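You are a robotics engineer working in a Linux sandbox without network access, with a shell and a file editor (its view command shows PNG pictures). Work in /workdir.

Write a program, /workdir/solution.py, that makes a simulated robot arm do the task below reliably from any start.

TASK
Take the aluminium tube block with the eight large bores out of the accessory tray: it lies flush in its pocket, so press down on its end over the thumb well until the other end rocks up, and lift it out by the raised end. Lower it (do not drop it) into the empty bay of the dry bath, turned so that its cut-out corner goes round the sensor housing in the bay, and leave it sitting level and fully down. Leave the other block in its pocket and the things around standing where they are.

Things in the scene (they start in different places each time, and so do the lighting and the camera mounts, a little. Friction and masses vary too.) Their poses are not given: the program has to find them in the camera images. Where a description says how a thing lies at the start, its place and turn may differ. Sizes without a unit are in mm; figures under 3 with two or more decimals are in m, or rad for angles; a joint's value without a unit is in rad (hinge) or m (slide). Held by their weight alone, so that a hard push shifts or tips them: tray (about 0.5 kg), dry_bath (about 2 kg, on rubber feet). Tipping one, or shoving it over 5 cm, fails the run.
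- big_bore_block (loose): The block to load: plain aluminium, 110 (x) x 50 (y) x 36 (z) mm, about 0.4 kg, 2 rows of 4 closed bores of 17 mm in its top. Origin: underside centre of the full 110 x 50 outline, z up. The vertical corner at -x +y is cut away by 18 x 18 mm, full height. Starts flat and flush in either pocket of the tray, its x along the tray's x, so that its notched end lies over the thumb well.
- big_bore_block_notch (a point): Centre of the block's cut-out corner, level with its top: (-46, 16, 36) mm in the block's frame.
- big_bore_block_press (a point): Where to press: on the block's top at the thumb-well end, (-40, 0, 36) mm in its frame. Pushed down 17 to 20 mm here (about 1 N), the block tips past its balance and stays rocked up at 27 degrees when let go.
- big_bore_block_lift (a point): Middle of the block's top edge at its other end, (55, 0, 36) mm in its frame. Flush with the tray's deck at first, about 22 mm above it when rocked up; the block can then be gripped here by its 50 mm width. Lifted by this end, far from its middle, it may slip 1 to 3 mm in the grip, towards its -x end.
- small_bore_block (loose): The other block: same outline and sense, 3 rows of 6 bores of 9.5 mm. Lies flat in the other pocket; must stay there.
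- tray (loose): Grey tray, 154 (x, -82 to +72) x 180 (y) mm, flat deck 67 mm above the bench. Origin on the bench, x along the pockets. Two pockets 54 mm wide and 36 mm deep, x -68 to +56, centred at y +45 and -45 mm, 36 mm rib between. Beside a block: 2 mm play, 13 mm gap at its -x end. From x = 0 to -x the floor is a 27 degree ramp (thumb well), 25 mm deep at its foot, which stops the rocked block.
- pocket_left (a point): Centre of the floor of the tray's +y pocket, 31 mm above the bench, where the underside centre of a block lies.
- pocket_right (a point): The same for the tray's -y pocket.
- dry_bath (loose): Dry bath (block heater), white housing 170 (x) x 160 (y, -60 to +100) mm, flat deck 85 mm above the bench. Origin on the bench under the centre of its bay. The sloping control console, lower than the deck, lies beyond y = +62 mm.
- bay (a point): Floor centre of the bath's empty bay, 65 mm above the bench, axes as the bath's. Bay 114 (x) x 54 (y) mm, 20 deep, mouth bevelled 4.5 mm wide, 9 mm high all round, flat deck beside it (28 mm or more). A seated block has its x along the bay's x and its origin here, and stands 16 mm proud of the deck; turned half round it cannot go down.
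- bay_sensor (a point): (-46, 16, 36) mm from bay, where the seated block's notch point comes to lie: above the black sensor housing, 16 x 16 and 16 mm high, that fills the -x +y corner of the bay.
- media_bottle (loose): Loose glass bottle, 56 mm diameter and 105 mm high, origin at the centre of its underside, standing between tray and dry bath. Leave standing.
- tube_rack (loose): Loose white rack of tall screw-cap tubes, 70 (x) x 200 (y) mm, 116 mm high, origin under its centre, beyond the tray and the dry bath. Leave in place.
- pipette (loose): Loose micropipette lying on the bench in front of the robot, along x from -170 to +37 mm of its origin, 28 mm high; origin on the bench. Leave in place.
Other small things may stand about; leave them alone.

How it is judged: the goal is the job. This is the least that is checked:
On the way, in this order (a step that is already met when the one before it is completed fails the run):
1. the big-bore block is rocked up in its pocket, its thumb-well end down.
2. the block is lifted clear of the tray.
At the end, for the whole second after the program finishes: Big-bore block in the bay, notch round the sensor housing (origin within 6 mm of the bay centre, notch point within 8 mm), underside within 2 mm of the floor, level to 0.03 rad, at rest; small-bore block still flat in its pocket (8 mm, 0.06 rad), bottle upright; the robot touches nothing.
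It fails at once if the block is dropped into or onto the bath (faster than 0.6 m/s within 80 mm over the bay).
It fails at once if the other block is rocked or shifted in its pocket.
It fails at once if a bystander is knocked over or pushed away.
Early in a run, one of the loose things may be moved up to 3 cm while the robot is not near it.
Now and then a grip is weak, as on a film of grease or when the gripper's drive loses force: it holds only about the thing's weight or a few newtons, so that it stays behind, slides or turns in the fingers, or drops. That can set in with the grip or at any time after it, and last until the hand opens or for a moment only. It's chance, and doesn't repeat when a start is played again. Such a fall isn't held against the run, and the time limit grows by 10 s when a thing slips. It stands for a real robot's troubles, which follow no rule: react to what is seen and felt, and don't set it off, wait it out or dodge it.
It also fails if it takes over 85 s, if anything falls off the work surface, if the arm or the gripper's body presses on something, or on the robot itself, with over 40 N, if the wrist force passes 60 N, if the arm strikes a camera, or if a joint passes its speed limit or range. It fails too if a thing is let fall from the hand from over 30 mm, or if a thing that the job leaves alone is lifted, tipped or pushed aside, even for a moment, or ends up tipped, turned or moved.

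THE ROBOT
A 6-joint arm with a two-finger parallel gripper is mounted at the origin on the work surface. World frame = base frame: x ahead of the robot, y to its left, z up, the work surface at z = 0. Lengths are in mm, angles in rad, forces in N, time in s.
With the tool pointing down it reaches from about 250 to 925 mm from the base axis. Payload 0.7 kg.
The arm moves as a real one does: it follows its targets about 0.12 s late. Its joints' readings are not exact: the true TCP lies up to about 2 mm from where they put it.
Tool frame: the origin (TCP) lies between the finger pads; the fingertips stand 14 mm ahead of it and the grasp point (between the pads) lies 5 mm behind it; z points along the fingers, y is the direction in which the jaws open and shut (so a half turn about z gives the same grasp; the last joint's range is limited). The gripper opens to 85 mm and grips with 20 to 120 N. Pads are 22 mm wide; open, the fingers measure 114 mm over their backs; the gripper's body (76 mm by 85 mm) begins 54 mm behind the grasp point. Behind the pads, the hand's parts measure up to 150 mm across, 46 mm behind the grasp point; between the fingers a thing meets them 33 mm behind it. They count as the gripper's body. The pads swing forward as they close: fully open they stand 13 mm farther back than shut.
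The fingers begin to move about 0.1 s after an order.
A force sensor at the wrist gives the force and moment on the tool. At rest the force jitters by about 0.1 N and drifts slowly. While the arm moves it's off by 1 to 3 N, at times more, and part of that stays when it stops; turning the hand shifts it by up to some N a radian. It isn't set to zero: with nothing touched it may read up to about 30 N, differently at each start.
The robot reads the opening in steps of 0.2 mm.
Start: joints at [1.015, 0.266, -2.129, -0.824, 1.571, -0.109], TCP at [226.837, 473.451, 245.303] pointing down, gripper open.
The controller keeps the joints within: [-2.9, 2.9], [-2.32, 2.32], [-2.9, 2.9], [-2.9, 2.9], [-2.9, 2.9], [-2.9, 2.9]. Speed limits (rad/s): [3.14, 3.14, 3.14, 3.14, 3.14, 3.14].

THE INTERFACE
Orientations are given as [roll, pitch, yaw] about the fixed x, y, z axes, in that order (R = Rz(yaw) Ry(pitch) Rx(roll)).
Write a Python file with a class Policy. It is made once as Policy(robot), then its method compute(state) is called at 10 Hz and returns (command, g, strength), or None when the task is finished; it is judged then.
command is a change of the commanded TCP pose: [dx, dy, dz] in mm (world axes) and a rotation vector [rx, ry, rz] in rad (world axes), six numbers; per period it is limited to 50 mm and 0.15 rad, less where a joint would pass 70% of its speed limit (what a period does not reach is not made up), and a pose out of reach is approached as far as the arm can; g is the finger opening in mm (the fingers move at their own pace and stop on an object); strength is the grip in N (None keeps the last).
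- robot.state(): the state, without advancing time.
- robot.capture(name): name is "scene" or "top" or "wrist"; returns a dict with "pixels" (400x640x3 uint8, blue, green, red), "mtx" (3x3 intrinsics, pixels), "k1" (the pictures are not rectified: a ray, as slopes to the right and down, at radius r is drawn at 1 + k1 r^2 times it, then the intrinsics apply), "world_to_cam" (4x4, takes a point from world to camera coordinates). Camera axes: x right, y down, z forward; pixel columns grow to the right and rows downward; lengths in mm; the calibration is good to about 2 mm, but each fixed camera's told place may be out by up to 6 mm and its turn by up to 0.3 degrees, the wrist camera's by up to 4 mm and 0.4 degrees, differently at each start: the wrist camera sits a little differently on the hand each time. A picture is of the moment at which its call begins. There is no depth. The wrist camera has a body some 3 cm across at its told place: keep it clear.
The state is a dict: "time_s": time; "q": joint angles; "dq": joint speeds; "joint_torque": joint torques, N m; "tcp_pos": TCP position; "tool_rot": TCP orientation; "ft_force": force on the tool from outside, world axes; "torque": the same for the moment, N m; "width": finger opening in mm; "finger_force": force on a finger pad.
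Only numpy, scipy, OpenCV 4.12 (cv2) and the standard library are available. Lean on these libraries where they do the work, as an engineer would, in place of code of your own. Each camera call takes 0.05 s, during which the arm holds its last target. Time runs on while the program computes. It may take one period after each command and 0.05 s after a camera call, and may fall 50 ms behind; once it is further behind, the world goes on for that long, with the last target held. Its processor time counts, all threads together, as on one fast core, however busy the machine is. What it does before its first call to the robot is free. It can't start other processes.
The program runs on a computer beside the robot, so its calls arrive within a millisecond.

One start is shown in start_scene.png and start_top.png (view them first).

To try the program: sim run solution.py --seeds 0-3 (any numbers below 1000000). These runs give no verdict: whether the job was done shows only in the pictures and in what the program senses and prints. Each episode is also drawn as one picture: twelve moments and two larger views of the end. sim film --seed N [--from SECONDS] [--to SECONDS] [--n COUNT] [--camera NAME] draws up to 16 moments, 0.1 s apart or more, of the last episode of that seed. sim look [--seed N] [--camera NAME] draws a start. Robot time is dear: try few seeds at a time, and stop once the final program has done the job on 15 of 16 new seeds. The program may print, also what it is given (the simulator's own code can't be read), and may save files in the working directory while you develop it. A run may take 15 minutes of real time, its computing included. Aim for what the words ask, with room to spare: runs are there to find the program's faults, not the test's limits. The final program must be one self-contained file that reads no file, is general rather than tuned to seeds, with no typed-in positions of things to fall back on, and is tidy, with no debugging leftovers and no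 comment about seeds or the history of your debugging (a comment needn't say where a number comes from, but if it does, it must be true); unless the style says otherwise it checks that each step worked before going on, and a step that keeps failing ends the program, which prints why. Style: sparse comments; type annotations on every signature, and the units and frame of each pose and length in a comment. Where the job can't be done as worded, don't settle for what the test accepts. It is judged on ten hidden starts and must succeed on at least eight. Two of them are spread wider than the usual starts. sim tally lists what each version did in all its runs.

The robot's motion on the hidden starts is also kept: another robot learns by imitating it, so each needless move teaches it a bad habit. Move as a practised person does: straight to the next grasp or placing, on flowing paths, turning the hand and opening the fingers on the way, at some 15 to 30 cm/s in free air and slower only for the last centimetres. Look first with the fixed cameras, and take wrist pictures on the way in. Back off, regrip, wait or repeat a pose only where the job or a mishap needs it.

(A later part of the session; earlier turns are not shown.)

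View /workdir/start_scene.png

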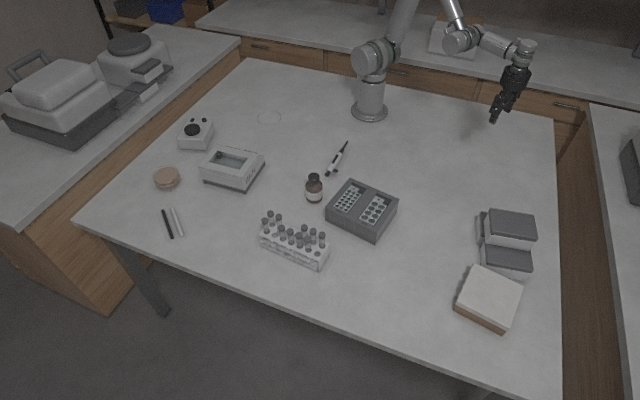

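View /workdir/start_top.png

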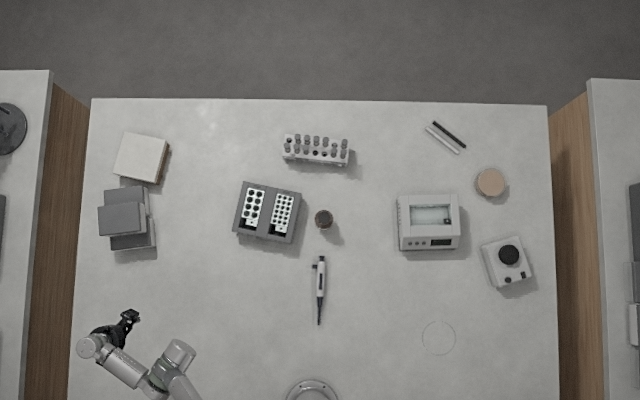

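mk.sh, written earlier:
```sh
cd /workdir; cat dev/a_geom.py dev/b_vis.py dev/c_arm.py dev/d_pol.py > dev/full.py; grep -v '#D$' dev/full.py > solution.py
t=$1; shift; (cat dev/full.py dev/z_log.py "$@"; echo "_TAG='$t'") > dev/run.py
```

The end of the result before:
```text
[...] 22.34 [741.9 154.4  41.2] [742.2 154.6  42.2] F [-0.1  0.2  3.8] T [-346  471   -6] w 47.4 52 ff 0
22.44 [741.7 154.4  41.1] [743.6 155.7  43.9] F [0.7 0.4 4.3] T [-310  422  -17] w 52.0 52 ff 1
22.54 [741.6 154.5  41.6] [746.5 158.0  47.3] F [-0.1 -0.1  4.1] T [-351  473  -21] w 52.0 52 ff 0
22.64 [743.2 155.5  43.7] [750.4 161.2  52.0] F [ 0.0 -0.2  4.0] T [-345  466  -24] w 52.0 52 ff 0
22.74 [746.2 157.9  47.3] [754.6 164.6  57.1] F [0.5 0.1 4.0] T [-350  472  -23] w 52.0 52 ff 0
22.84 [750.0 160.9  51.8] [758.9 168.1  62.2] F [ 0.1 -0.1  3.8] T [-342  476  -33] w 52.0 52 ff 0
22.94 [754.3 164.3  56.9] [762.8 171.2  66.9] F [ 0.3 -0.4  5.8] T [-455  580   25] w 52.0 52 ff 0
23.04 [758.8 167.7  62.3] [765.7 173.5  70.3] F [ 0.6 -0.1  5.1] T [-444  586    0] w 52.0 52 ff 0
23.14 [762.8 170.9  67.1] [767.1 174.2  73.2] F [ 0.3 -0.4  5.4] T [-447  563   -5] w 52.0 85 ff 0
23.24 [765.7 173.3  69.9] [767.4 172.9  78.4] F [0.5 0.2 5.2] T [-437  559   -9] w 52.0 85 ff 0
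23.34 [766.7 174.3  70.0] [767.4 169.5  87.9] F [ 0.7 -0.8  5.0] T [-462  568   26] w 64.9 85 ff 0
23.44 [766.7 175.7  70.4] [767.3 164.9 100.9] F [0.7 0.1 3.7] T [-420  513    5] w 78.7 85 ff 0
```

```bash
cd /workdir; PYTHONPATH=dev python3 - <<'E'
from ed import Ed
e=Ed('dev/d_pol.py')
e.between('        elif self.grip_room','    def pocket(','''        elif tilt < PRESSED - 0.02:
            yield from self.rock(tilt, slide)
            yield from self.draw_out(ROCKED, 0)
        else:
            yield from self.travel(self.pocket(ROCKED, -30) @ pose(z=40) @ END_GRIP, READY)
            yield from self.follow()
            yield from self.draw_out(tilt, slide)

''')
e.between('    @staticmethod','    def seat','')
e.between('        grip = pose(z=max(0, 1 -','        arm.aim(pose(*3 *','''        # Whatever the tilt, this pose takes the fingertips as near the deck as they can go.
        across = (inv(self.pocket()) @ block @ END_GRIP)[1, 3]  # mm, pocket frame
        hand = self.pocket(ROCKED, -1) @ pose(y=across) @ END_GRIP  # TCP pose: mm, world
        arm.aim(hand @ pose(z=-24), 130, 3)
        arm.aim(hand, 70, 3, 6)
        if (yield from self.follow(touch=8)) and norm((arm.hand - hand)[:3, 3]) > 4:
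            raise Mishap("the fingers could not get down beside it")
        arm.opening = 0
        yield arm.command()
        if not self.bath_seen:
            self.see_bath_from_above()
        yield from self.close(inv(self.pocket(tilt, slide) @ pose(y=across)) @ hand)
''')
e.rep('self.draw_out(ROCKED, 0)','self.draw_out(ROCKED, -1)')
e.between('        try:\n            self.see_grip(self.wrist_view())\n        except Slip:','    def choose_grip','''        grip = self.grip
        with suppress(Slip):
            self.see_grip(self.wrist_view())
        raised = apply(self.arm.hand @ inv(self.grip) - start, BLOCK_CENTRE[None])[0, 2]  # mm, world z
        if misfit(inv(grip), inv(self.grip)) > 15 and raised < 20:
            raise Mishap("it lags behind the fingers")

''')
e.between('        arm, free = self.arm','        rise = ','''        arm = self.arm
        arm.aim(pose(z=1.5) @ self.seat() @ self.grip, 40, 3)
        if not (yield from self.follow(2, touch=7)):
            arm.aim(pose(z=-4.5) @ self.seat() @ self.grip, 12, 3)
            if not (yield from self.follow(arm.remaining() - 3, touch=7)):
                yield from self.follow(-1, touch=1.8)
''')
e.rep('rise, arm.force - free, touched','rise')
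e.between('        trays = {y: search_bench','    def see_tray','''        for y in (self.pocket_y, -self.pocket_y):
            tray, share = search_bench(view, LOADED_TRAY_EDGES[y], self.bench.tray, 45)
            here, other = (agreement(view, fit_lying(view, tray @ pose(0, side, 31))) for side in (y, -y))
            note("pocket", y, here, other, tray, share)  #D
            if share > 0.7 and here > max(0.58, other + 0.12):
                self.bench.tray, self.pocket_y, self.pocket_known = tray, y, True
                break
        return self.pocket_known

''')
e.rep('''                options.append((block, -detours[index] / 100 - turning - self.bench.risk(apply(hand, points))))''','''                cost = (detours[index] / 100 + turning + self.bench.risk(apply(hand, points))
                        + 5 * (abs(joints(hand)[5]) < 0.5))  # from there a half turn is out of range
                options.append((block, -cost))''')
e.rep('''        if score > 0.25:
            self.bench.bath = pose''','''        self.bath_tracked = score > 0.3
        if self.bath_tracked:
            self.bench.bath = pose''')
e.rep('self.pocket_known = self.bath_seen = False','self.pocket_known = self.bath_tracked = self.bath_seen = False')
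e.rep('if not self.see_bath(view, 15):','if not ((self.bath_tracked or self.bath_seen) and self.see_bath(view, 15)):')
e=Ed('dev/a_geom.py');e.rep('from dataclasses','from contextlib import suppress\nfrom dataclasses')
E
sh dev/mk.sh g; cat > dev/t10.py <<'E'
exec(open('dev/lib.py').read())
rng=np.random.default_rng(0);F=[];G=[]
for f in sorted(glob.glob('data/run_[bc]*')):
    if '_b_24' in f: continue
    L=load(f);P=L['pics'];v=wv(L,0);(T,s),y=max(((match(v,x,TRAY_EDGES),y) for y,x in TRAY_DRAWINGS.items()),key=lambda e:e[0][1])
    ref=search_bench(wv(L,4),LOADED_TRAY_EDGES[y],T,45)[0];B=pose(*(ref-T)[:2,3])@match(wv(L,5),BATH_DRAWING,BATH_EDGES)[0]
    for i in range(5,len(P)):
        st=P[i][1]
        if P[i][0]=='wrist' and st['finger_force']>50 and norm(st['tcp_pos'][:2]-B[:2,3])<90:
            w=wv(L,i);w.hide(apply(H(st)@inv(END_GRIP),BLOCK_CORNERS));ref=search_bench(w,BATH_EDGES,B,6)[0]
            for k in range(10):
                a=rng.uniform(0,7);g=ref@pose(*rng.uniform(20,32)*np.array([np.cos(a),np.sin(a)]),yaw=rng.uniform(-.04,.04))
                r,s=search_bench(w,BATH_EDGES,g,15)
                if norm((r-ref)[:2,3])>3:F.append(s)
                t=time.time();r,s=search_bench(w,BATH_EDGES,g,36);G.append((norm((r-ref)[:2,3]),s,time.time()-t))
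            break
G=np.array(G);print(len(F),np.percentile(F,[50,80,95,100]),len(G),G[G[:,0]>3],G[:,1].min(),G[:,2].mean())
E
python3 dev/t10.py
```

```text
109 [0.52 0.57 0.62 0.69] 130 [[13.22  0.62  0.02]
 [23.65  0.47  0.02]
 [23.67  0.5   0.02]] 0.4690265486725664 0.024538669219383826
```

```bash
cd /workdir; PYTHONPATH=dev python3 - <<'E'
from ed import Ed
e=Ed('dev/d_pol.py')
e.rep('''        self.bath_tracked = score > 0.3
        if self.bath_tracked:''','''        if score > 0.3:''')
e.rep('self.bath_tracked = self','self')
e.rep('if not ((self.bath_tracked or self.bath_seen) and self.see_bath(view, 15)):','if not self.see_bath(view, 12):')
e.rep('''        note("bath", bath, share)  #D
        if share > 0.62:''','''        if share < 0.72:
            bath, share = best_of([(bath, share), search_bench(view, BATH_EDGES, self.bench.bath, 43)])[0]
        note("bath", bath, share)  #D
        if share > 0.64:''')
e.rep('return share > 0.62','return share > 0.64')
e.rep('''        arm.aim(pose(z=23) @ self.seat() @ self.grip, 50, 3)
        yield from self.follow(2)''','''        arm.aim(pose(z=23) @ self.seat() @ self.grip, 50, 3)
        yield from self.follow(2 if norm((arm.goal - arm.hand)[:2, 3]) < 5 else -1)''')
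E
cat > dev/plan.py <<'E'
_PLAN={56:(1,49.93,14),408:(33,49.95,3),1143:(18,49.93,2)}
_reach=reachable
def reachable(h): return _reach(h) and (int(abs(_L['states'][0]['ft_force'][0])*100)!=1379 or abs(joints(h)[5])<2.65)
E
sh dev/mk.sh g dev/tamper.py dev/plan.py; sim run dev/run.py --seeds 2,7,11,28 | grep -v -E ' (survey|tray) ' | cut -c1-200; sim tally | tail -2
```

```text
seed 2: ran (17.23 s, 0.18 s of it while the program computed)
  peaks (forces smoothed over 0.04 s; joint_speed as a share of its limit): {'wrist_N': 4.46, 'joint_speed': 0.47}
  printed:
    1.8 pocket -45 0.90 0.50 [527.4 227.   -0.7   0.    0.    1.9] 0.93
    4.2 rocked [-1.6 -0.1 -0.   0.   0.   0. ] 0.75
    5.0 bath top [ 648.  -157.5   -0.     0.    -0.    59.7] 0.70 [-6.16 -2.1 ]
    5.3 TAMPER 49.93 14
    5.8   swing [65.  -0.2 40.4  0.2 51.2  0.2] 0.58 0.26
    5.8 grip [65.  -0.2 40.4  0.2 51.2  0.2] 0.26 (49.85 1.68)
    Looking for the block: it lags behind the fingers.
    7.0 homes (0.88 -0.02) (0.34 -0.29)
    9.5 rocked [-0.6  0.2 -0.   0.   0.   0.1] 0.72
    10.2 bath top [ 647.1 -157.2   -0.     0.     0.    59.6] 0.70 [-7.1  -1.72]
    11.0 grip [46.4 -0.1 37.6 -0.  -0.5 -0.2] 0.51 (47.37 92.89)
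    12.9 grip [46.4 -0.2 38.4  0.1 -0.9 -0.2] 0.66 (47.37 92.87)
    12.9 bath [ 648.  -157.9   -0.4   -0.    -0.    59.7] 0.92
    13.4 grip [46.3 -0.3 38.3  0.2 -1.  -0.2] 0.66 (47.37 92.88)
    13.4 bath [ 647.6 -156.9   -0.4   -0.    -0.    59.5] 0.79
    14.9 down -1.58
    15.9 placed [ 2.3 -1.4  0.  -0.3 -1.3 -0.1] 0.84
    The block is seated in the bay.
    log data/run_g_56.pkl
seed 7: ran (12.03 s, 0.18 s of it while the program computed)
  peaks (forces smoothed over 0.04 s; joint_speed as a share of its limit): {'wrist_N': 5.07, 'joint_speed': 0.55}
  printed:
    2.4 pocket 45 0.90 0.46 [468.9 -98.8   0.   -0.    0.   -2.4] 0.97
    4.8 rocked [-0.9 -0.2 -0.  -0.  -0.   0.1] 0.80
    5.6 bath top [581.8 172.6  -0.    0.    0.  112.2] 0.58 [0.21 2.37]
    6.4 grip [45.4 -0.1 37.3  0.2 -0.3 -0.1] 0.56 (47.37 92.99)
    8.7 grip [45.8  0.1 36.9  0.1  0.3 -0.1] 0.70 (47.37 92.98)
    8.7 bath [583.2 172.4   0.1   0.   -0.  112. ] 0.88
    9.2 TAMPER 49.95 3
    9.3 grip [45.8  0.1 36.9  0.1  0.5 -0.1] 0.71 (47.37 92.99)
    9.3 bath [582.6 172.4   0.1   0.   -0.  111.8] 0.93
    Looking for the block: it slipped out of the fingers.
    10.7 homes (0.00 0.80) (-0.00 -13.00)
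    The block is seated in the bay.
    log data/run_g_408.pkl
seed 11: ran (49.38 s, 4.58 s of it while the program computed)
  peaks (forces smoothed over 0.04 s; joint_speed as a share of its limit): {'wrist_N': 28.06, 'joint_speed': 0.52}
  printed:
    1.7 pocket -45 0.89 0.41 [503.6 328.6  -1.8   0.    0.  -30.5] 0.79
    4.2 rocked [-1.  -0.2  0.   0.   0.   0. ] 0.70
    5.0 bath top [ 622.6 -153.4   -0.     0.    -0.    64.7] 0.62 [ 8.95 -1.59]
    5.8 grip [47.5  0.1 36.8  0.   0.4  0.3] 0.59 (47.37 92.83)
    7.0 TAMPER 49.93 2
    7.2 grip [47.5  0.5 36.2 -0.2  3.   0.1] 0.68 (49.85 2.12)
    Looking for the block: it slipped out of the fingers.
    8.5 homes (0.24 0.16) (0.07 7.01)
    9.4 new [594  32   0] 1.16
    9.4 new [706  40   0] 0.90
    9.4 new [742 -64   0] 0.68
    10.3 inspect [594  32   0] [629.8  55.2  35.9 180.    0.    4.4] 0.68
    12.3 inspect2 [630.2  55.2  35.9 180.    0.    4. ] 0.64 [630.2  55.2  35.9 180.    0.    4. ]
    12.3 choose [ 42.   -0.    0.5 180.    0.    0. ] -56.26
    13.8 closer [630.   55.6  35.6 180.   -0.    4. ] 0.55
    16.0   swing [  43.3    0.6   -4.5 -179.9   -0.9   -0.3] 0.33 0.32
    16.0 grip [  41.4   -0.4   -0.4 -180.    -0.2   -0. ] 0.32 (47.37 92.97)
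    16.0 spot ([450. -60.  36. 180.   0. -60.] -4.01)
    18.0 grip [  41.6   -0.2   -0.8 -179.9   -0.3   -0.2] 0.67 (47.37 92.91)
    Looking for the block: the hand ran into something.
    21.7 homes (0.00 0.36) (0.00 -13.00)
    22.6 new [458 -52   0] 1.19
    22.6 new [606  32   0] 0.76
    22.6 new [226 -92   0] 0.62
    23.4 inspect [458 -52   0] [ 451.2  -60.4   36.  -180.     0.   -60.6] 0.73
    25.5 inspect2 [ 451.2  -60.4   36.  -180.     0.   -60.6] 0.69 [ 451.2  -60.4   36.  -180.     0.   -60.6]
    25.5 choose [  2.   -0.   11.5 180.    0.    0. ] -29.95
    26.9 closer [452.1 -60.4  35.7 180.   -0.  -59.6] 0.77
    29.0 grip [   1.9    0.4    8.4 -180.     0.4   -0. ] 0.58 (48.32 93.72)
    29.0 spot ([450. -60.  36. 180.   0. -60.] -1.47)
    30.0 grip [   2.     0.5    8.2 -180.     0.5   -0.1] 0.60 (48.32 93.61)
    34.3 inspect [450. -60.  36.] [448.6 -61.1  35.9 180.   -0.  -61.1] 0.74
    36.4 inspect2 [448.6 -61.1  35.9 180.   -0.  -61.1] 0.71 [448.6 -61.1  35.9 180.   -0.  -61.1]
    36.4 choose [  2.   -0.   11.5 180.    0.    0. ] -29.96
    37.8 closer [449.4 -60.5  35.6 180.   -0.  -60. ] 0.78
    39.9 grip [   1.7    0.5    8.5 -179.9    0.2   -0.1] 0.59 (48.32 93.62)
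    39.9 spot ([450. -60.  36. 180.   0. -60.] -1.46)
    41.0 grip [   1.8    0.6    7.7 -179.8    0.1   -0.2] 0.60 (48.32 93.55)
    Looking for the block: the hand ran into something.
    44.9 homes (0.00 0.03) (0.00 -13.00)
    45.7 new [454 -48   0] 1.20
    45.7 new [606  32   0] 0.76
    45.7 new [226 -88   0] 0.61
    46.5 inspect [454 -48   0] [ 449.4  -61.    36.  -180.     0.   -60.2] 0.74
    Stopped: out of time.
    log data/run_g_1143.pkl
seed 28: ran (26.32 s, 1.02 s of it while the program computed)
  peaks (forces smoothed over 0.04 s; joint_speed as a share of its limit): {'wrist_N': 10.98, 'joint_speed': 0.41}
  printed:
    2.0 pocket 45 0.92 0.46 [611.6 162.9  -0.5   0.   -0.   -6.6] 0.94
    4.4 rocked [-1.4 -0.7 -0.   0.   0.   0.1] 0.76
    5.2 bath top [ 450.9 -305.1    0.     0.     0.   120.9] 0.52 [ 3.93 -5.01]
    6.0 grip [45.8  0.2 35.6 -0.1  0.3 -0.3] 0.56 (47.37 93.14)
    6.0 spot ([ 550. -100.    0.    0.    0.  -60.] -4.81)
    8.0 grip [47.   0.  38.3 -0.   0.  -0.3] 0.53 (47.37 93.13)
    12.5 inspect [ 550. -100.    0.] [ 551.8 -101.8   -0.1   -0.    -0.   -60.1] 0.89
    12.5 choose [  2.    0.   35.5  -0.    0.  180. ] -1.52
    16.5 closer [550.7 -99.3  -0.3  -0.    0.  -60. ] 0.90
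    18.7 grip [  1.7  -0.2  37.4   0.    0.7 179.8] 0.78 (47.37 93.22)
    22.2 grip [   1.7    0.1   38.3   -0.2    1.5 -179.7] 0.69 (47.37 93.17)
    22.2 bath [ 447.6 -307.    -0.4   -0.    -0.   121. ] 0.92
    22.7 grip [   1.7    0.1   38.1   -0.6    1.5 -179.6] 0.65 (47.37 93.18)
    22.7 bath [ 447.5 -307.    -0.6   -0.    -0.   120.9] 0.88
    24.0 down 0.24
    25.0 placed [-2.3  0.9  0.3  0.1  1.3 -0.3] 0.91
    The block is seated in the bay.
    log data/run_g_1379.pkl
seed 2 drawn, picture: /workdir/pics/film_44_2.png
seed 7 drawn, picture: /workdir/pics/film_44_7.png
seed 11 drawn, picture: /workdir/pics/film_44_11.png
seed 28 drawn, picture: /workdir/pics/film_44_28.png
4 run
version 10, dev/run.py: 4 runs, on seeds 2,7,11,28; peak wrist force 28 N, highest fall 33 mm, largest shift of a thing to be left alone 99 mm
The program as it stands hasn't run.
```

View /workdir/pics/film_44_11.png

```bash
cd /workdir; cat dev/d_pol.py
```

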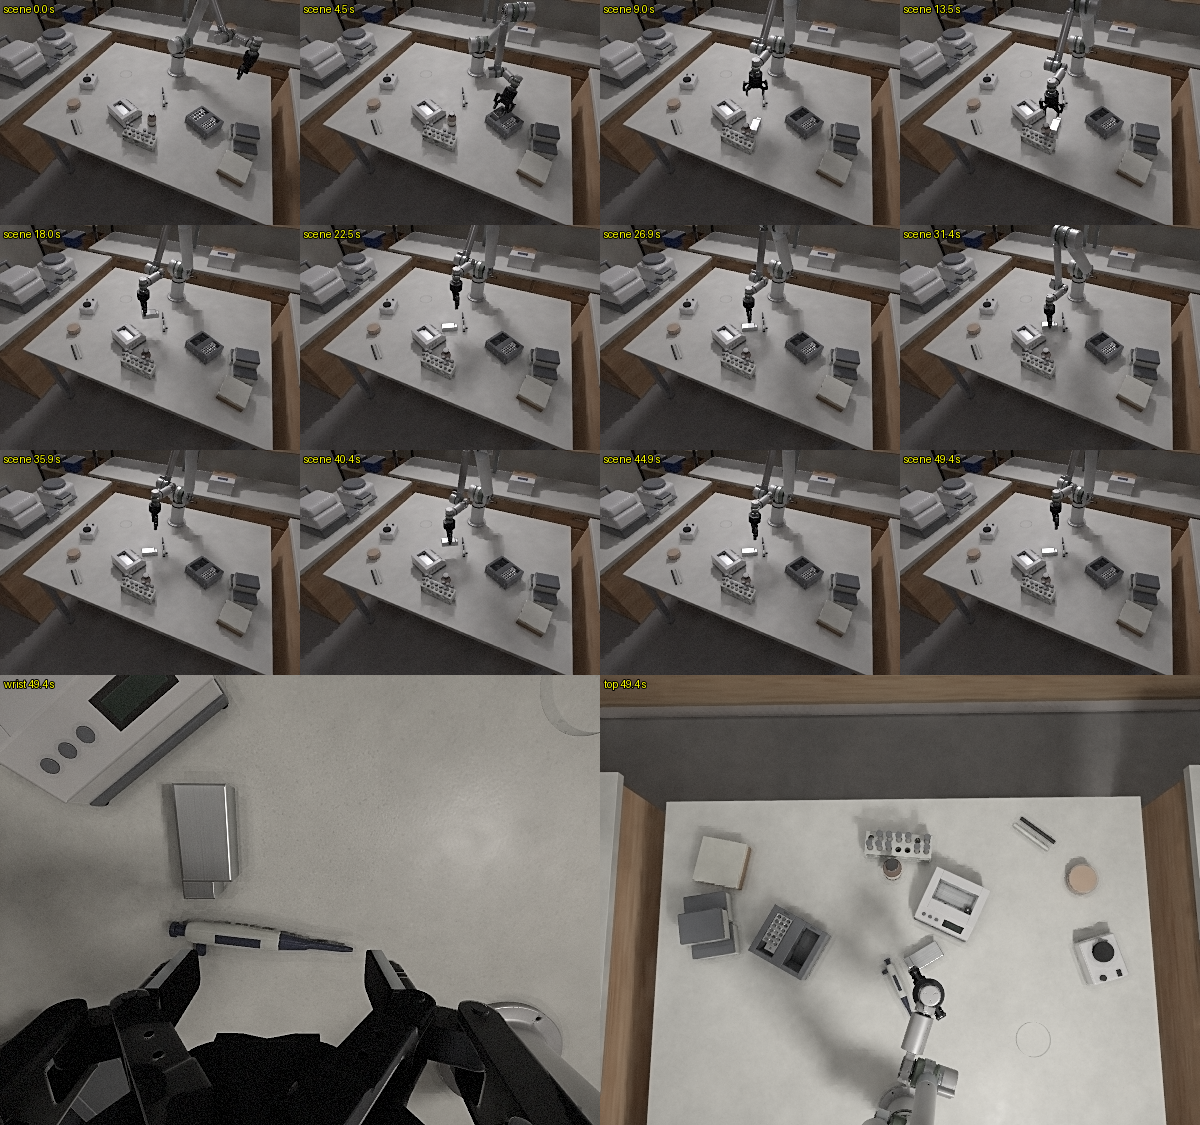

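```text


ROCKED = np.radians(27)  # the block's tilt on the ramp
PRESSED = 0.4  # rad, the tilt to which the fingers take it
CLEAR = 130.0  # mm, world: height at which a load passes over the bottle and the rack
TIME_LIMIT = 92.0  # s, including the allowance for a slip
READY = 66.0  # mm, opening beside the block
END_GRIP = pose(45, 0, 25 + tip_reach(50)) @ DOWN  # TCP pose: mm, block frame
BODY = np.vstack([box(range(-42, 43, 21), range(-46, 47, 23), range(-57, -220, -27)),
                  box((48, 68, 88), (-10, 10, 30), (-109, -149))])  # palm, wrist and camera: mm, tool frame
# Ways to set the block down (mm, bench frame), each with the number of grips still needed after it.
# From the slanted ones it settles bores up.
PLACINGS = [(resting(*np.radians([sign * roll, sign * pitch])), grips) for roll, pitch, grips in
            [(0, 0, 1), (0, 18, 1), (45, 0, 1), (0, 90, 2), (90, 0, 2), (180, 0, 3)] for sign in (1, -1)]


def hand_points(width: float) -> Array:
    # points on the outside of the hand at an opening in mm; mm, tool frame
    half, tip = width / 2, tip_reach(width)
    profile = [(11, half, tip), (11, half + 7.5, tip), (7, half + 15, tip - 7), (11, half + 15, tip - 22),
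               (19, half + 22, tip - 38), (19, 62, -41), (19, 74, -51), (19, 72, -70), (19, 58, -90)]
    return np.vstack([BODY] + [box((-x, 0, x), (-y, y), (z,)) for x, y, z in profile])


def misfit(a: Array, b: Array) -> float:
    # mm by which the block's corners differ at most between two of its poses in one frame
    return float(norm(apply(a - b, BLOCK_CORNERS), axis=1).max())


def thickness(grip: Array) -> float:
    # mm of block between the pads, for a TCP pose in the block's frame
    return 50.0 if abs(grip[1, 1]) > 0.7 else 36.0


def is_sound(grip: Array) -> bool:
    """Whether at a TCP pose (mm, block frame) both pads lie well on the block and the palm clears it."""
    for side in (1, -1):
        x, y, z = apply(grip, box(range(-10, 11, 2), (side * (thickness(grip) / 2 - 1),), range(-26, 11, 2))).T
        solid = (np.abs(x) < 55) & (np.abs(y) < 25) & (np.abs(z - 18) < 18) & ((x > -37) | (y < 7))
        if 4 * solid.sum() < 200:  # mm^2
            return False
    block = apply(inv(grip), BLOCK_EDGES[:, :3])  # mm, tool frame
    return not np.any((np.abs(block[:, 0]) < 40) & (block[:, 2] < -34))


def lowest(block: Array) -> float:
    # mm, height of the lowest corner of a block pose in the world
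    return float(apply(block, BLOCK_CORNERS)[:, 2].min())


def best_rest(grip: Array) -> tuple[Array, float]:
    """The most useful of the placings for a grip (mm, block frame), and the grips needed after it."""
    points = hand_points(thickness(grip) + 16)
    for rest, grips in PLACINGS:
        if lean_of(rest @ grip) < 0.85 and apply(rest @ grip, points)[:, 2].min() > 4:
            return rest, grips
    return RESTS[0], np.inf


class Policy:
    def __init__(self, robot: Any) -> None:
        cv2.setNumThreads(1)
        self.robot = robot
        self.arm = Arm(robot.state())
        self.grip = END_GRIP  # TCP pose: mm, block frame
        self.held: tuple[float, float] | None = None  # opening (mm) and pad force (N) while carrying
        self.felt: deque[Array] = deque(maxlen=3)  # force (N) and moment (N m), world
        self.pocket_known = self.bath_seen = False
        self.steps = self.job()

    def compute(self, state: dict[str, Any]) -> Command | None:
        self.arm.sense(state)
        if state["time_s"] > TIME_LIMIT:
            print("Stopped: out of time.")
            return None
        self.felt.append(np.concatenate([self.arm.force, self.arm.moment]))
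        try:
            return next(self.steps, None)
        except (Failure, Mishap) as failure:
            print(f"Stopped: {failure}.")
            return None

    def job(self) -> Steps:
        self.survey()
        block = self.pocket()  # pose: mm, world
        for _ in range(7):
            try:
                yield from self.take(block)
                block = yield from self.deliver()
            except Mishap as mishap:
                print(f"Looking for the block: {mishap}.")
                block = yield from self.find_block()
            if self.is_seated(block):
                print("The block is seated in the bay.")
                return
        raise Failure("the block is still not seated after seven tries")

    def take(self, block: Array) -> Steps:
        """Get hold of the block from wherever it lies (mm, world) and start to lift it."""
        tilt, slide = self.lie_of(block)
        if not (-0.06 < tilt < ROCKED + 0.08 and abs(slide) < 16 and misfit(block, self.pocket(tilt, slide)) < 7):
            yield from self.pick_up(block)
        elif tilt < PRESSED - 0.02:
            yield from self.rock(tilt, slide)
            yield from self.draw_out(ROCKED, -1)
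        else:
            yield from self.travel(self.pocket(ROCKED, -30) @ pose(z=40) @ END_GRIP, READY)
            yield from self.follow()
            yield from self.draw_out(tilt, slide)

    def pocket(self, tilt: float = 0, slide: float = 0) -> Array:
        # the block's pose in its pocket, rocked by tilt (rad) and slid along its own x (mm); mm, world
        return self.bench.tray @ pose(0, self.pocket_y, 31, pitch=-tilt) @ pose(slide)

    def lie_of(self, block: Array) -> tuple[float, float]:
        # tilt (rad) and slide (mm) in the pocket of a block pose (mm, world)
        local = inv(self.pocket()) @ block
        return float(np.arctan2(local[2, 0], local[0, 0])), float(local[:3, 3] @ local[:3, 0])

    def seat(self) -> Array:
        # the block's pose in the bay; mm, world
        return self.bench.bath @ pose(z=65)

    def is_seated(self, block: Array) -> bool:
        # block pose: mm, world
        return misfit(block, self.seat()) < 6.5

    # Looking

    def survey(self) -> None:
        for _ in range(3):
            top = View(self.robot.capture("top"))
            self.mend, share = calibrate_wrist(View(self.robot.capture("wrist")), self.arm.hand)
            trays = {y: match(top, template, TRAY_EDGES) for y, template in TRAY_DRAWINGS.items()}
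            self.pocket_y = max(trays, key=lambda y: trays[y][1])  # mm, tray frame
            self.top_tray, tray_score = trays[self.pocket_y]  # pose by the top camera: mm, world
            bath, bath_score = match(top, BATH_DRAWING, BATH_EDGES)
            note("survey", share, trays[45], trays[-45], bath, bath_score)  #D
            if share > 0.5 and min(tray_score, bath_score) > 0.25:
                scene = View(self.robot.capture("scene"))
                self.bench = Bench(top, scene, self.top_tray, bath)
                self.earlier = {"top": [top], "scene": [scene]}
                return
        raise Failure("the cameras do not show the tray, the dry bath and the fingers")

    def wrist_view(self) -> View:
        self.arm.sense(self.robot.state())
        view = View(self.robot.capture("wrist"), self.mend)
        for part in hand_parts(self.arm.width):
            view.hide(apply(self.arm.hand, part))
        return view

    def see_pockets(self, view: View) -> bool:
        """Find the tray and make sure which pocket holds the big-bore block."""
        for y in (self.pocket_y, -self.pocket_y):
            tray, share = search_bench(view, LOADED_TRAY_EDGES[y], self.bench.tray, 45)
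            here, other = (agreement(view, fit_lying(view, tray @ pose(0, side, 31))) for side in (y, -y))
            note("pocket", y, here, other, tray, share)  #D
            if share > 0.7 and here > max(0.58, other + 0.12):
                self.bench.tray, self.pocket_y, self.pocket_known = tray, y, True
                break
        return self.pocket_known

    def see_tray(self, view: View) -> bool:
        tray, share = search_bench(view, LOADED_TRAY_EDGES[self.pocket_y], self.bench.tray, 36)
        note("tray", tray, share)  #D
        if share > 0.72:
            self.bench.tray = tray
        return share > 0.72

    def see_bath(self, view: View, radius: float) -> bool:
        # radius: mm around where the bath is thought to be
        view.hide(apply(self.arm.hand @ inv(self.grip), BLOCK_CORNERS))
        bath, share = search_bench(view, BATH_EDGES, self.bench.bath, radius)
        if share < 0.72:
            bath, share = best_of([(bath, share), search_bench(view, BATH_EDGES, self.bench.bath, 43)])[0]
        note("bath", bath, share)  #D
        if share > 0.64:
            self.bench.bath, self.bath_seen = bath, True
        return share > 0.64

    def see_bath_from_above(self) -> None:
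        """Follow the bath if it was moved. The tray, seen by both cameras, gives the top camera's error."""
        for name, views in self.earlier.items():
            views[1:] = [View(self.robot.capture(name))]
        bath, score = match(self.earlier["top"][1], BATH_DRAWING, BATH_EDGES, self.bench.bath)
        error = (self.bench.tray - self.top_tray)[:2, 3]  # mm, world
        if score > 0.3:
            self.bench.bath = pose(*error) @ bath if norm(error) < 17 else bath
        note("bath top", self.bench.bath, score, error)  #D

    def see_grip(self, view: View) -> None:
        if self.arm.width < thickness(self.grip) - 10 or self.arm.squeeze < 0.3:
            raise Mishap("it slipped out of the fingers")
        hand, slack = self.arm.hand, (2, 2, 2, 0.01, 0.015, 0.01)
        expected = hand @ inv(self.grip)
        block, _ = fit(view, BLOCK_EDGES, expected, slack)
        score = agreement(view, block)
        if score < 0.5:
            swings = [hand @ pose(z=5, pitch=angle) @ pose(z=-5) @ inv(self.grip)
                      for angle in np.radians(np.arange(-100, 101, 5))]
            slides = box(np.arange(-16, 17, 2), (0,), np.arange(-12, 19, 3)) @ hand[:3, :3].T
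            other, _ = search(view, BLOCK_EDGES, swings, slides, (2, 2, 2, 0.01, 0.05, 0.01), 5)
            note("  swing", inv(other) @ hand @ DOWN, agreement(view, other), score)  #D
            if agreement(view, other) > score + 0.17:
                block = other
        self.grip = inv(block) @ hand
        self.held = self.arm.width, self.arm.squeeze
        note("grip", self.grip @ DOWN, score, self.held)  #D
        if misfit(block, expected) > 9:
            raise Slip("it moved in the fingers")

    def find_block(self) -> Steps:
        """Let go, rise and find the block; return its pose (mm, world)."""
        arm = self.arm
        centre = apply(arm.hand @ inv(self.grip), BLOCK_CENTRE[None])[0]  # mm, world
        arm.halt()
        self.held, arm.opening = None, max(arm.opening, READY)
        yield from self.follow(-3)
        arm.aim(pose(z=max(0, 165 - arm.goal[2, 3])) @ arm.goal)
        yield from self.follow(3)
        arm.aim(pose(*-35 * arm.goal[:2, 0]) @ arm.goal)
        yield from self.follow()
        view = self.wrist_view()
        self.see_tray(view)
        lies = [self.pocket(tilt, slide) for tilt in np.linspace(0, ROCKED, 9) for slide in range(-13, 10, 2)]
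        play = np.outer(range(-2, 3), self.bench.tray[:3, 1])
        homes = [search(view, BLOCK_TOP_EDGES, lies, play, (2, 2, 0.3, 0.003, 0.01, 0.03), 1)[0],
                 fit(view, BLOCK_TOP_EDGES, self.seat(), (2, 2, 0.3, 0.003, 0.003, 0.02))[0]]
        note("homes", [agreement(view, home) for home in homes], self.lie_of(homes[0]))  #D
        block, score = best_of([(home, agreement(view, home)) for home in homes])[0]
        if score > 0.56:
            return block
        arm.opening = 85
        arm.aim(self.viewpoint(centre))
        yield from self.follow(-1)
        for spot in self.new_things(centre):
            block = yield from self.inspect(spot)
            if block is not None:
                return block
        raise Failure("the block is nowhere to be seen")

    def inspect(self, spot: Array) -> Steps:
        """Look for the block around a spot (mm, world); return its pose (mm, world) or None."""
        arm = self.arm
        yield from self.travel(self.viewpoint(spot), 85)
        yield from self.follow(-2)
        views = [self.wrist_view()]
        guesses = block_candidates(views[0], spot, self.bench.floor)
        options = [(fit_lying(views[0], guess), 1.0) for guess in guesses]
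        options += [(fit_leaning(views[0], guess), 0.9) for guess in guesses if guess[2, 2] > 0.9]
        block, score = best_of([(option, trust * agreement(views[0], option)) for option, trust in options])[0]
        note("inspect", spot, block, score)  #D
        if score > 0.5 and (block[2, 2] < 0.98 or score < 0.7):
            # Plain faces and leans take a second view, from the side.
            side = block[:2, 2 if abs(block[2, 2]) < 0.5 else 1]
            arm.aim(pose(*-120 * np.copysign(1, side @ arm.goal[:2, 0]) * side, -40) @ arm.goal)
            yield from self.follow(-2)
            views.append(self.wrist_view())
            block, score = best_of([(option, trust * np.mean([agreement(view, option) for view in views]))
                                    for option, trust in options])[0]
            note("inspect2", block, score, facing(views, block))  #D
        return facing(views, block) if score > 0.5 else None

    def viewpoint(self, spot: Array) -> Array:
        # TCP pose (mm, world) from which the wrist camera looks down on a spot (mm, world)
        options = [pose(*spot[:2], 215, yaw=yaw_of(self.arm.goal) + turn) @ pose(-40) @ DOWN
                   for turn in (0, -0.8, 0.8, -1.6, 1.6)]
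        return next(filter(reachable, options), options[0])

    def new_things(self, centre: Array) -> list[Array]:
        """Places (mm, world) near centre (mm, world) where both fixed cameras show something new, clearest first."""
        points = PLAN + (self.bench.floor(PLAN) + 25)[..., None] * UP
        top, scene = (novelty(View(self.robot.capture(name)), views, points) for name, views in self.earlier.items())
        both = cv2.GaussianBlur((top + 0.05) * (scene + 0.15), (0, 0), 5)
        both *= np.exp(-(norm((PLAN - centre)[..., :2], axis=-1) / 300) ** 2)
        both *= np.clip(norm((PLAN - self.pocket()[:3, 3])[..., :2], axis=-1) / 90, 0.4, 1)
        spots = []
        for _ in range(3):
            spots.append(PLAN.reshape(-1, 3)[both.argmax()])
            note("new", spots[-1], float(both.max()))  #D
            both[norm(PLAN - spots[-1], axis=-1) < 110] = 0
        return spots

    # Moving

    def follow(self, lead: int = 0, touch: float = np.inf) -> Steps:
        """Run the strokes until lead periods before their end (after it, if negative), minding the load.

        Stops early and returns True if the upward force rises by touch (N).
        """
        arm, start = self.arm, self.arm.force
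        for _ in range(arm.remaining() - lead):
            yield arm.command()
            jolt = self.felt[-1] - self.felt[0]
            if arm.force[2] - start[2] > touch:
                arm.halt()
                return True
            if norm(jolt[:3]) > 16 and norm(arm.force - start) > 16:
< truncated lines 300-302 >
...m.width - self.held[0]) > 0.7 or abs(arm.squeeze - self.held[1]) > 5
                              or norm(np.diff(self.felt, 2, axis=0)[0, 3:]) > 0.4 and touch == np.inf):
                self.see_grip(self.wrist_view())
        return False

    def travel(self, goal: Array, opening: float) -> Steps:
        """Start the empty hand for a TCP pose (mm, world), over the top of things if it is far."""
        arm = self.arm
        arm.opening = opening  # mm
        height = CLEAR + 25  # mm, world
        if norm((goal - arm.goal)[:2, 3]) > 60 or abs((joints(goal) - joints(arm.goal))[5]) > 0.3:
            if arm.goal[2, 3] < height:
                arm.aim(pose(z=height - arm.goal[2, 3]) @ arm.goal)
                yield from self.follow(3)
            if goal[2, 3] < height:
                arm.aim(pose(z=height - goal[2, 3]) @ goal)
                yield from self.follow(3)
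        arm.aim(goal)

    # The steps of the job

    def pressing(self, tilt: float, slide: float = 0) -> Array:
        # TCP pose with the edge of the shut fingertips on the press point of pocket(tilt, slide); mm, world
        return self.pocket(tilt, slide) @ pose(-40, -2, 36, pitch=tilt - PRESSED) @ pose(11, 0, tip_reach(0)) @ DOWN

    def rock(self, tilt: float, slide: float) -> Steps:
        """Press the thumb-well end down along its own arc, and start for the raised end."""
        # tilt (rad) and slide (mm): how the block lies in its pocket
        arm = self.arm
        yield from self.travel(pose(z=75) @ self.pressing(-0.3), 0)
        for lead in (4, -1, -3):
            yield from self.follow(lead)
            if (self.see_tray if self.pocket_known else self.see_pockets)(self.wrist_view()):
                break
        else:
            raise Failure("the wrist camera does not show the tray with the big-bore block")
        for _ in range(3):
            arm.aim(self.pressing(-0.3), 200)
            yield from self.follow(2)
            if self.see_tray(self.wrist_view()) and norm((self.pressing(-0.3) - arm.goal)[:3, 3]) < 6:
                break
        else:
            raise Failure("the tray does not stay in one place")
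        # A block that has slid towards the thumb well is drawn back as it goes down.
        for angle, offset, speed in ((tilt - 0.08, slide / 2, 65), ((tilt + PRESSED) / 2 - 0.04, 0, 45),
                                     (PRESSED, -slide / 2, 45)):
            arm.aim(self.pressing(angle, offset), speed, 3)
            if (yield from self.follow(0 if angle == PRESSED else 2, touch=12)):
                break
        arm.aim(pose(z=24) @ self.pressing(0), 150, 3)
        yield from self.follow(3)
        arm.aim(self.pocket(ROCKED) @ pose(z=24) @ END_GRIP, 130)
        yield from self.follow(arm.remaining() - 1)
        arm.opening = READY

    def close(self, grip: Array) -> Steps:
        # grip: TCP pose, mm, block frame
        arm, self.grip = self.arm, grip
        arm.opening = 0
        for _ in range(9):
            yield arm.command()
            if arm.squeeze > 0.9 * STRENGTH:
                break
        if abs(arm.width - thickness(grip)) > 7:
            raise Mishap("the fingers missed it")
        if arm.squeeze < 0.5 * STRENGTH:
            raise Mishap("the grip on it is weak")

    def draw_out(self, tilt: float, slide: float) -> Steps:
        """Grip the raised end and start to lift the block out."""
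        # tilt (rad) and slide (mm): how the block should lie in its pocket
        arm = self.arm
        yield from self.follow(3)
        view = self.wrist_view()
        self.see_tray(view)
        block, _ = fit(view, BLOCK_TOP_EDGES, self.pocket(tilt, slide), (2, 2, 0.05, 0.001, 0.001, 0.02))
        note("rocked", inv(self.pocket(ROCKED)) @ block, agreement(view, block))  #D
        if agreement(view, block) < max(0.5, agreement(view, fit_lying(view, self.pocket()))):
            raise Mishap("it did not stay rocked up")
        # Whatever the tilt, this pose takes the fingertips as near the deck as they can go.
        across = (inv(self.pocket()) @ block @ END_GRIP)[1, 3]  # mm, pocket frame
        hand = self.pocket(ROCKED, -1) @ pose(y=across) @ END_GRIP  # TCP pose: mm, world
        arm.aim(hand @ pose(z=-24), 130, 3)
        arm.aim(hand, 70, 3, 6)
        if (yield from self.follow(touch=8)) and norm((arm.hand - hand)[:3, 3]) > 4:
            raise Mishap("the fingers could not get down beside it")
        arm.opening = 0
        yield arm.command()
        if not self.bath_seen:
            self.see_bath_from_above()
        yield from self.close(inv(self.pocket(tilt, slide) @ pose(y=across)) @ hand)
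        arm.aim(pose(*3 * self.bench.tray[:2, 0], 85) @ arm.goal, 150)
        yield from self.follow(arm.remaining() - 6)
        self.check_lift(block)

    def check_lift(self, start: Array) -> None:
        # start: the block's pose before the lift; mm, world
        grip = self.grip
        with suppress(Slip):
            self.see_grip(self.wrist_view())
        raised = apply(self.arm.hand @ inv(self.grip) - start, BLOCK_CENTRE[None])[0, 2]  # mm, world z
        if misfit(inv(grip), inv(self.grip)) > 15 and raised < 20:
            raise Mishap("it lags behind the fingers")

    def choose_grip(self, block: Array) -> Array:
        """The grip (mm, block frame) that gets a loose block (mm, world) to the bay most simply and safely."""
        options = []
        for roll, pitch, along, depth in product(range(4), range(24), (2, -22, 25, -42, 42), (14, 7, -4)):
            grip = (pose(along, 0, 18, roll * np.pi / 2) @ pose(pitch=pitch * np.pi / 12)
                    @ pose(z=depth + tip_reach(50)) @ DOWN)
            hand, width = block @ grip, thickness(grip)
            if lean_of(hand) > 0.85 or not is_sound(grip):
                continue
            if reachable(hand) and reachable(pose(z=CLEAR) @ hand):
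                points = np.vstack([hand_points(width), hand_points(width + 16), hand_points(width + 16) - 30 * UP])
                work = 0 if self.fits_bay(grip) else best_rest(grip)[1]
                turning = abs((joints(hand) - joints(self.arm.goal))[5])
                cost = (10 * work + self.bench.risk(apply(hand, points)) + abs(along) / 20
                        + 2 * lean_of(hand) + 2 * lean_of(best_rest(grip)[0] @ grip) + turning / 3 + depth / 20)
                options.append((grip, -cost))
        if not options or not np.isfinite(best_of(options)[0][1]):
            raise Failure("the block lies where the fingers cannot get at it")
        note("choose", best_of(options)[0][0] @ DOWN, best_of(options)[0][1])  #D
        return best_of(options)[0][0]

    def pick_up(self, block: Array) -> Steps:
        """Grip a block that lies loose at a pose (mm, world), and start to lift it."""
        arm = self.arm
        self.grip = grip = self.choose_grip(block)
        yield from self.travel(pose(z=35) @ block @ grip @ pose(z=-30), thickness(grip) + 16)
        yield from self.follow(1)
        view = self.wrist_view()
        closer = fit_lying(view, block)
        note("closer", closer, agreement(view, closer))  #D
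        if agreement(view, closer) > 0.4 and misfit(closer, block) < 8:
            block = closer
        arm.aim(block @ grip @ pose(z=-30), 150)
        yield from self.follow(3)
        arm.aim(block @ grip, 50, 3)
        if (yield from self.follow(-1, touch=7)) and norm((arm.hand - block @ grip)[:3, 3]) > 5:
            raise Mishap("the fingers could not get down beside it")
        yield from self.close(grip)
        arm.aim(pose(z=max(45, CLEAR - 20 - lowest(block))) @ arm.goal, 180)
        yield from self.follow(arm.remaining() - 5)
        self.check_lift(block)

    def fits_bay(self, grip: Array) -> bool:
        # grip: TCP pose, mm, block frame
        return (lean_of(grip) < 0.45 and reachable(self.seat() @ grip)
                and apply(grip, hand_points(50))[:, 2].min() > 21.5)

    def choose_spot(self) -> Array:
        """A pose (mm, world) on free bench nearby at which to set the block down for a new grip."""
        rest, work = best_rest(self.grip)
        here = apply(self.arm.hand @ inv(self.grip), BLOCK_CENTRE[None])[0]
        cells = PLAN[::5, ::5]
        spots = cells[(self.bench.room[::5, ::5] > 90) & (self.bench.floor(cells, 85) == 0) & (cells[..., 0] > 280)
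                      & (np.abs(norm(cells, axis=-1) - 580) < 190)]
        detours = norm(spots - here, axis=1) + 0.5 * norm(spots - self.seat()[:3, 3], axis=1)
        points, options = hand_points(thickness(self.grip) + 16), []
        for index, yaw in product(np.argsort(detours)[:60:3], np.radians(np.arange(0, 360, 30))):
            block = pose(*spots[index], yaw=yaw) @ rest
            hand = block @ self.grip
            if reachable(hand) and reachable(pose(z=CLEAR) @ hand):
                turning = abs((joints(hand) - joints(self.arm.goal))[5])
                cost = (detours[index] / 100 + turning + self.bench.risk(apply(hand, points))
                        + 5 * (abs(joints(hand)[5]) < 0.5))  # from there a half turn is out of range
                options.append((block, -cost))
        if not options or not np.isfinite(work + best_of(options)[0][1]):
            raise Failure("there is no way to set the block down for a new grip")
        note("spot", best_of(options)[0])  #D
        return best_of(options)[0][0]

    def deliver(self) -> Steps:
        """Take the held block to the bay, or to the bench if the grip does not suit; return its pose (mm, world)."""
        arm = self.arm
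        for attempt in range(6):
            try:
                block = self.seat()
                load = arm.hand @ inv(self.grip)  # pose: mm, world
                if self.is_seated(load):
                    break
                if not self.fits_bay(self.grip):
                    if attempt:
                        arm.halt()
                        yield from self.follow(-3)
                    block = self.choose_spot()
                    yield from self.carry(block)
                    yield from self.set_down(block)
                    break
                if not (attempt and self.bath_seen and misfit(load, block) < 36):
                    yield from self.carry(block)
                    yield from self.line_up()
                yield from self.insert()
                block = self.seat()
                break
            except Slip as slip:
                print(f"Placing the block anew: {slip}.")
        else:
            raise Failure("the block could not be placed in six tries")
        self.held, arm.opening = None, thickness(self.grip) + 16
        yield from self.follow(-2)
        if not self.is_seated(block):
            arm.aim(arm.goal @ pose(z=-45), 80)
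            yield from self.follow(2)
            block = yield from self.inspect(block[:3, 3])
            if block is None:
                raise Mishap("it is not where it was set down")
            return block
        arm.aim(pose(z=75) @ arm.goal, 200)
        yield from self.follow()
        view = self.wrist_view()
        block, _ = fit(view, BLOCK_TOP_EDGES, block, (2, 2, 2, 0.02, 0.04, 0.02))
        note("placed", inv(self.seat()) @ block, agreement(view, block))  #D
        if agreement(view, block) < 0.35 or not self.is_seated(block):
            raise Mishap("it does not look seated")
        return block

    def carry(self, block: Array) -> Steps:
        """Lift the load clear of everything and start it for above a block pose (mm, world)."""
        arm = self.arm
        above = pose(z=CLEAR - lowest(block)) @ block @ self.grip
        if arm.goal[2, 3] < arm.hand[2, 3] - 8:
            arm.halt()
        # A slanting load gains the rest of its height as it is levelled.
        height = 88 if lean_of(arm.goal) > lean_of(above) + 0.35 else CLEAR - 5  # mm, world
        if lowest(arm.goal @ inv(self.grip)) < height:
            arm.aim(pose(z=height - lowest(arm.goal @ inv(self.grip))) @ arm.goal, 200, 3)
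        yield from self.follow(4)
        spin = float((joints(above) - joints(arm.goal))[[0, 5]] @ (1, -1))
        levelled = pose(yaw=-spin) @ above
        levelled[:2, 3] = arm.goal[:2, 3] + 30 * arm.goal[:2, 2]
        if lean_of(above) < 0.2 and reachable(levelled):
            arm.aim(levelled, 150)
            yield from self.follow(arm.remaining() - 3)
        else:
            arm.aim(pose(z=max(0, CLEAR + 15 - lowest(arm.goal @ inv(self.grip)))) @ arm.goal, 200)
            yield from self.follow(3)
        arm.aim(above)

    def line_up(self) -> Steps:
        """Come down to just above the bay's mouth, looking at both block and bath on the way."""
        arm = self.arm
        yield from self.follow(1)
        view = self.wrist_view()
        self.see_grip(view)
        if not self.see_bath(view, 12):
            yield from self.look_past_load()
        arm.aim(pose(z=31) @ self.seat() @ self.grip, 120, 4)
        yield from self.follow(1)
        view = self.wrist_view()
        self.see_grip(view)
        self.see_bath(view, 3)
        arm.aim(pose(z=23) @ self.seat() @ self.grip, 50, 3)
        yield from self.follow(2 if norm((arm.goal - arm.hand)[:2, 3]) < 5 else -1)

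    def insert(self) -> Steps:
        """Lower the block until the bay's floor takes its weight."""
        arm = self.arm
        arm.aim(pose(z=1.5) @ self.seat() @ self.grip, 40, 3)
        if not (yield from self.follow(2, touch=7)):
            arm.aim(pose(z=-4.5) @ self.seat() @ self.grip, 12, 3)
            if not (yield from self.follow(arm.remaining() - 3, touch=7)):
                yield from self.follow(-1, touch=1.8)
        rise = (arm.hand - self.seat() @ self.grip)[2, 3]  # mm, world
        note("down", rise)  #D
        if rise > 5:
            self.see_grip(self.wrist_view())
            self.bath_seen = False
            yield from self.look_past_load()
            raise Slip("it caught on the way into the bay")

    def look_past_load(self) -> Steps:
        """Draw back until the load no longer hides the bay, find the bay, and return above it."""
        arm = self.arm
        arm.aim(pose(z=CLEAR + 10 - lowest(arm.goal @ inv(self.grip))) @ arm.goal, 200)
        yield from self.follow(3)
        arm.aim(pose(*-70 * arm.goal[:2, 0], 20) @ arm.goal, 200)
        yield from self.follow(-1)
        if not self.see_bath(self.wrist_view(), 45):
            raise Failure("the wrist camera does not show the dry bath")
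        arm.aim(pose(z=CLEAR - 65) @ self.seat() @ self.grip, 200)
        yield from self.follow(2)

    def set_down(self, block: Array) -> Steps:
        # block: pose on the bench, mm, world
        arm = self.arm
        yield from self.follow(1)
        self.see_grip(self.wrist_view())
        arm.aim(pose(z=18) @ block @ self.grip, 200)
        if not (yield from self.follow(1, touch=8)):
            arm.aim(pose(z=-10) @ block @ self.grip, 25, 3)
            yield from self.follow(-1, touch=3.5)
```

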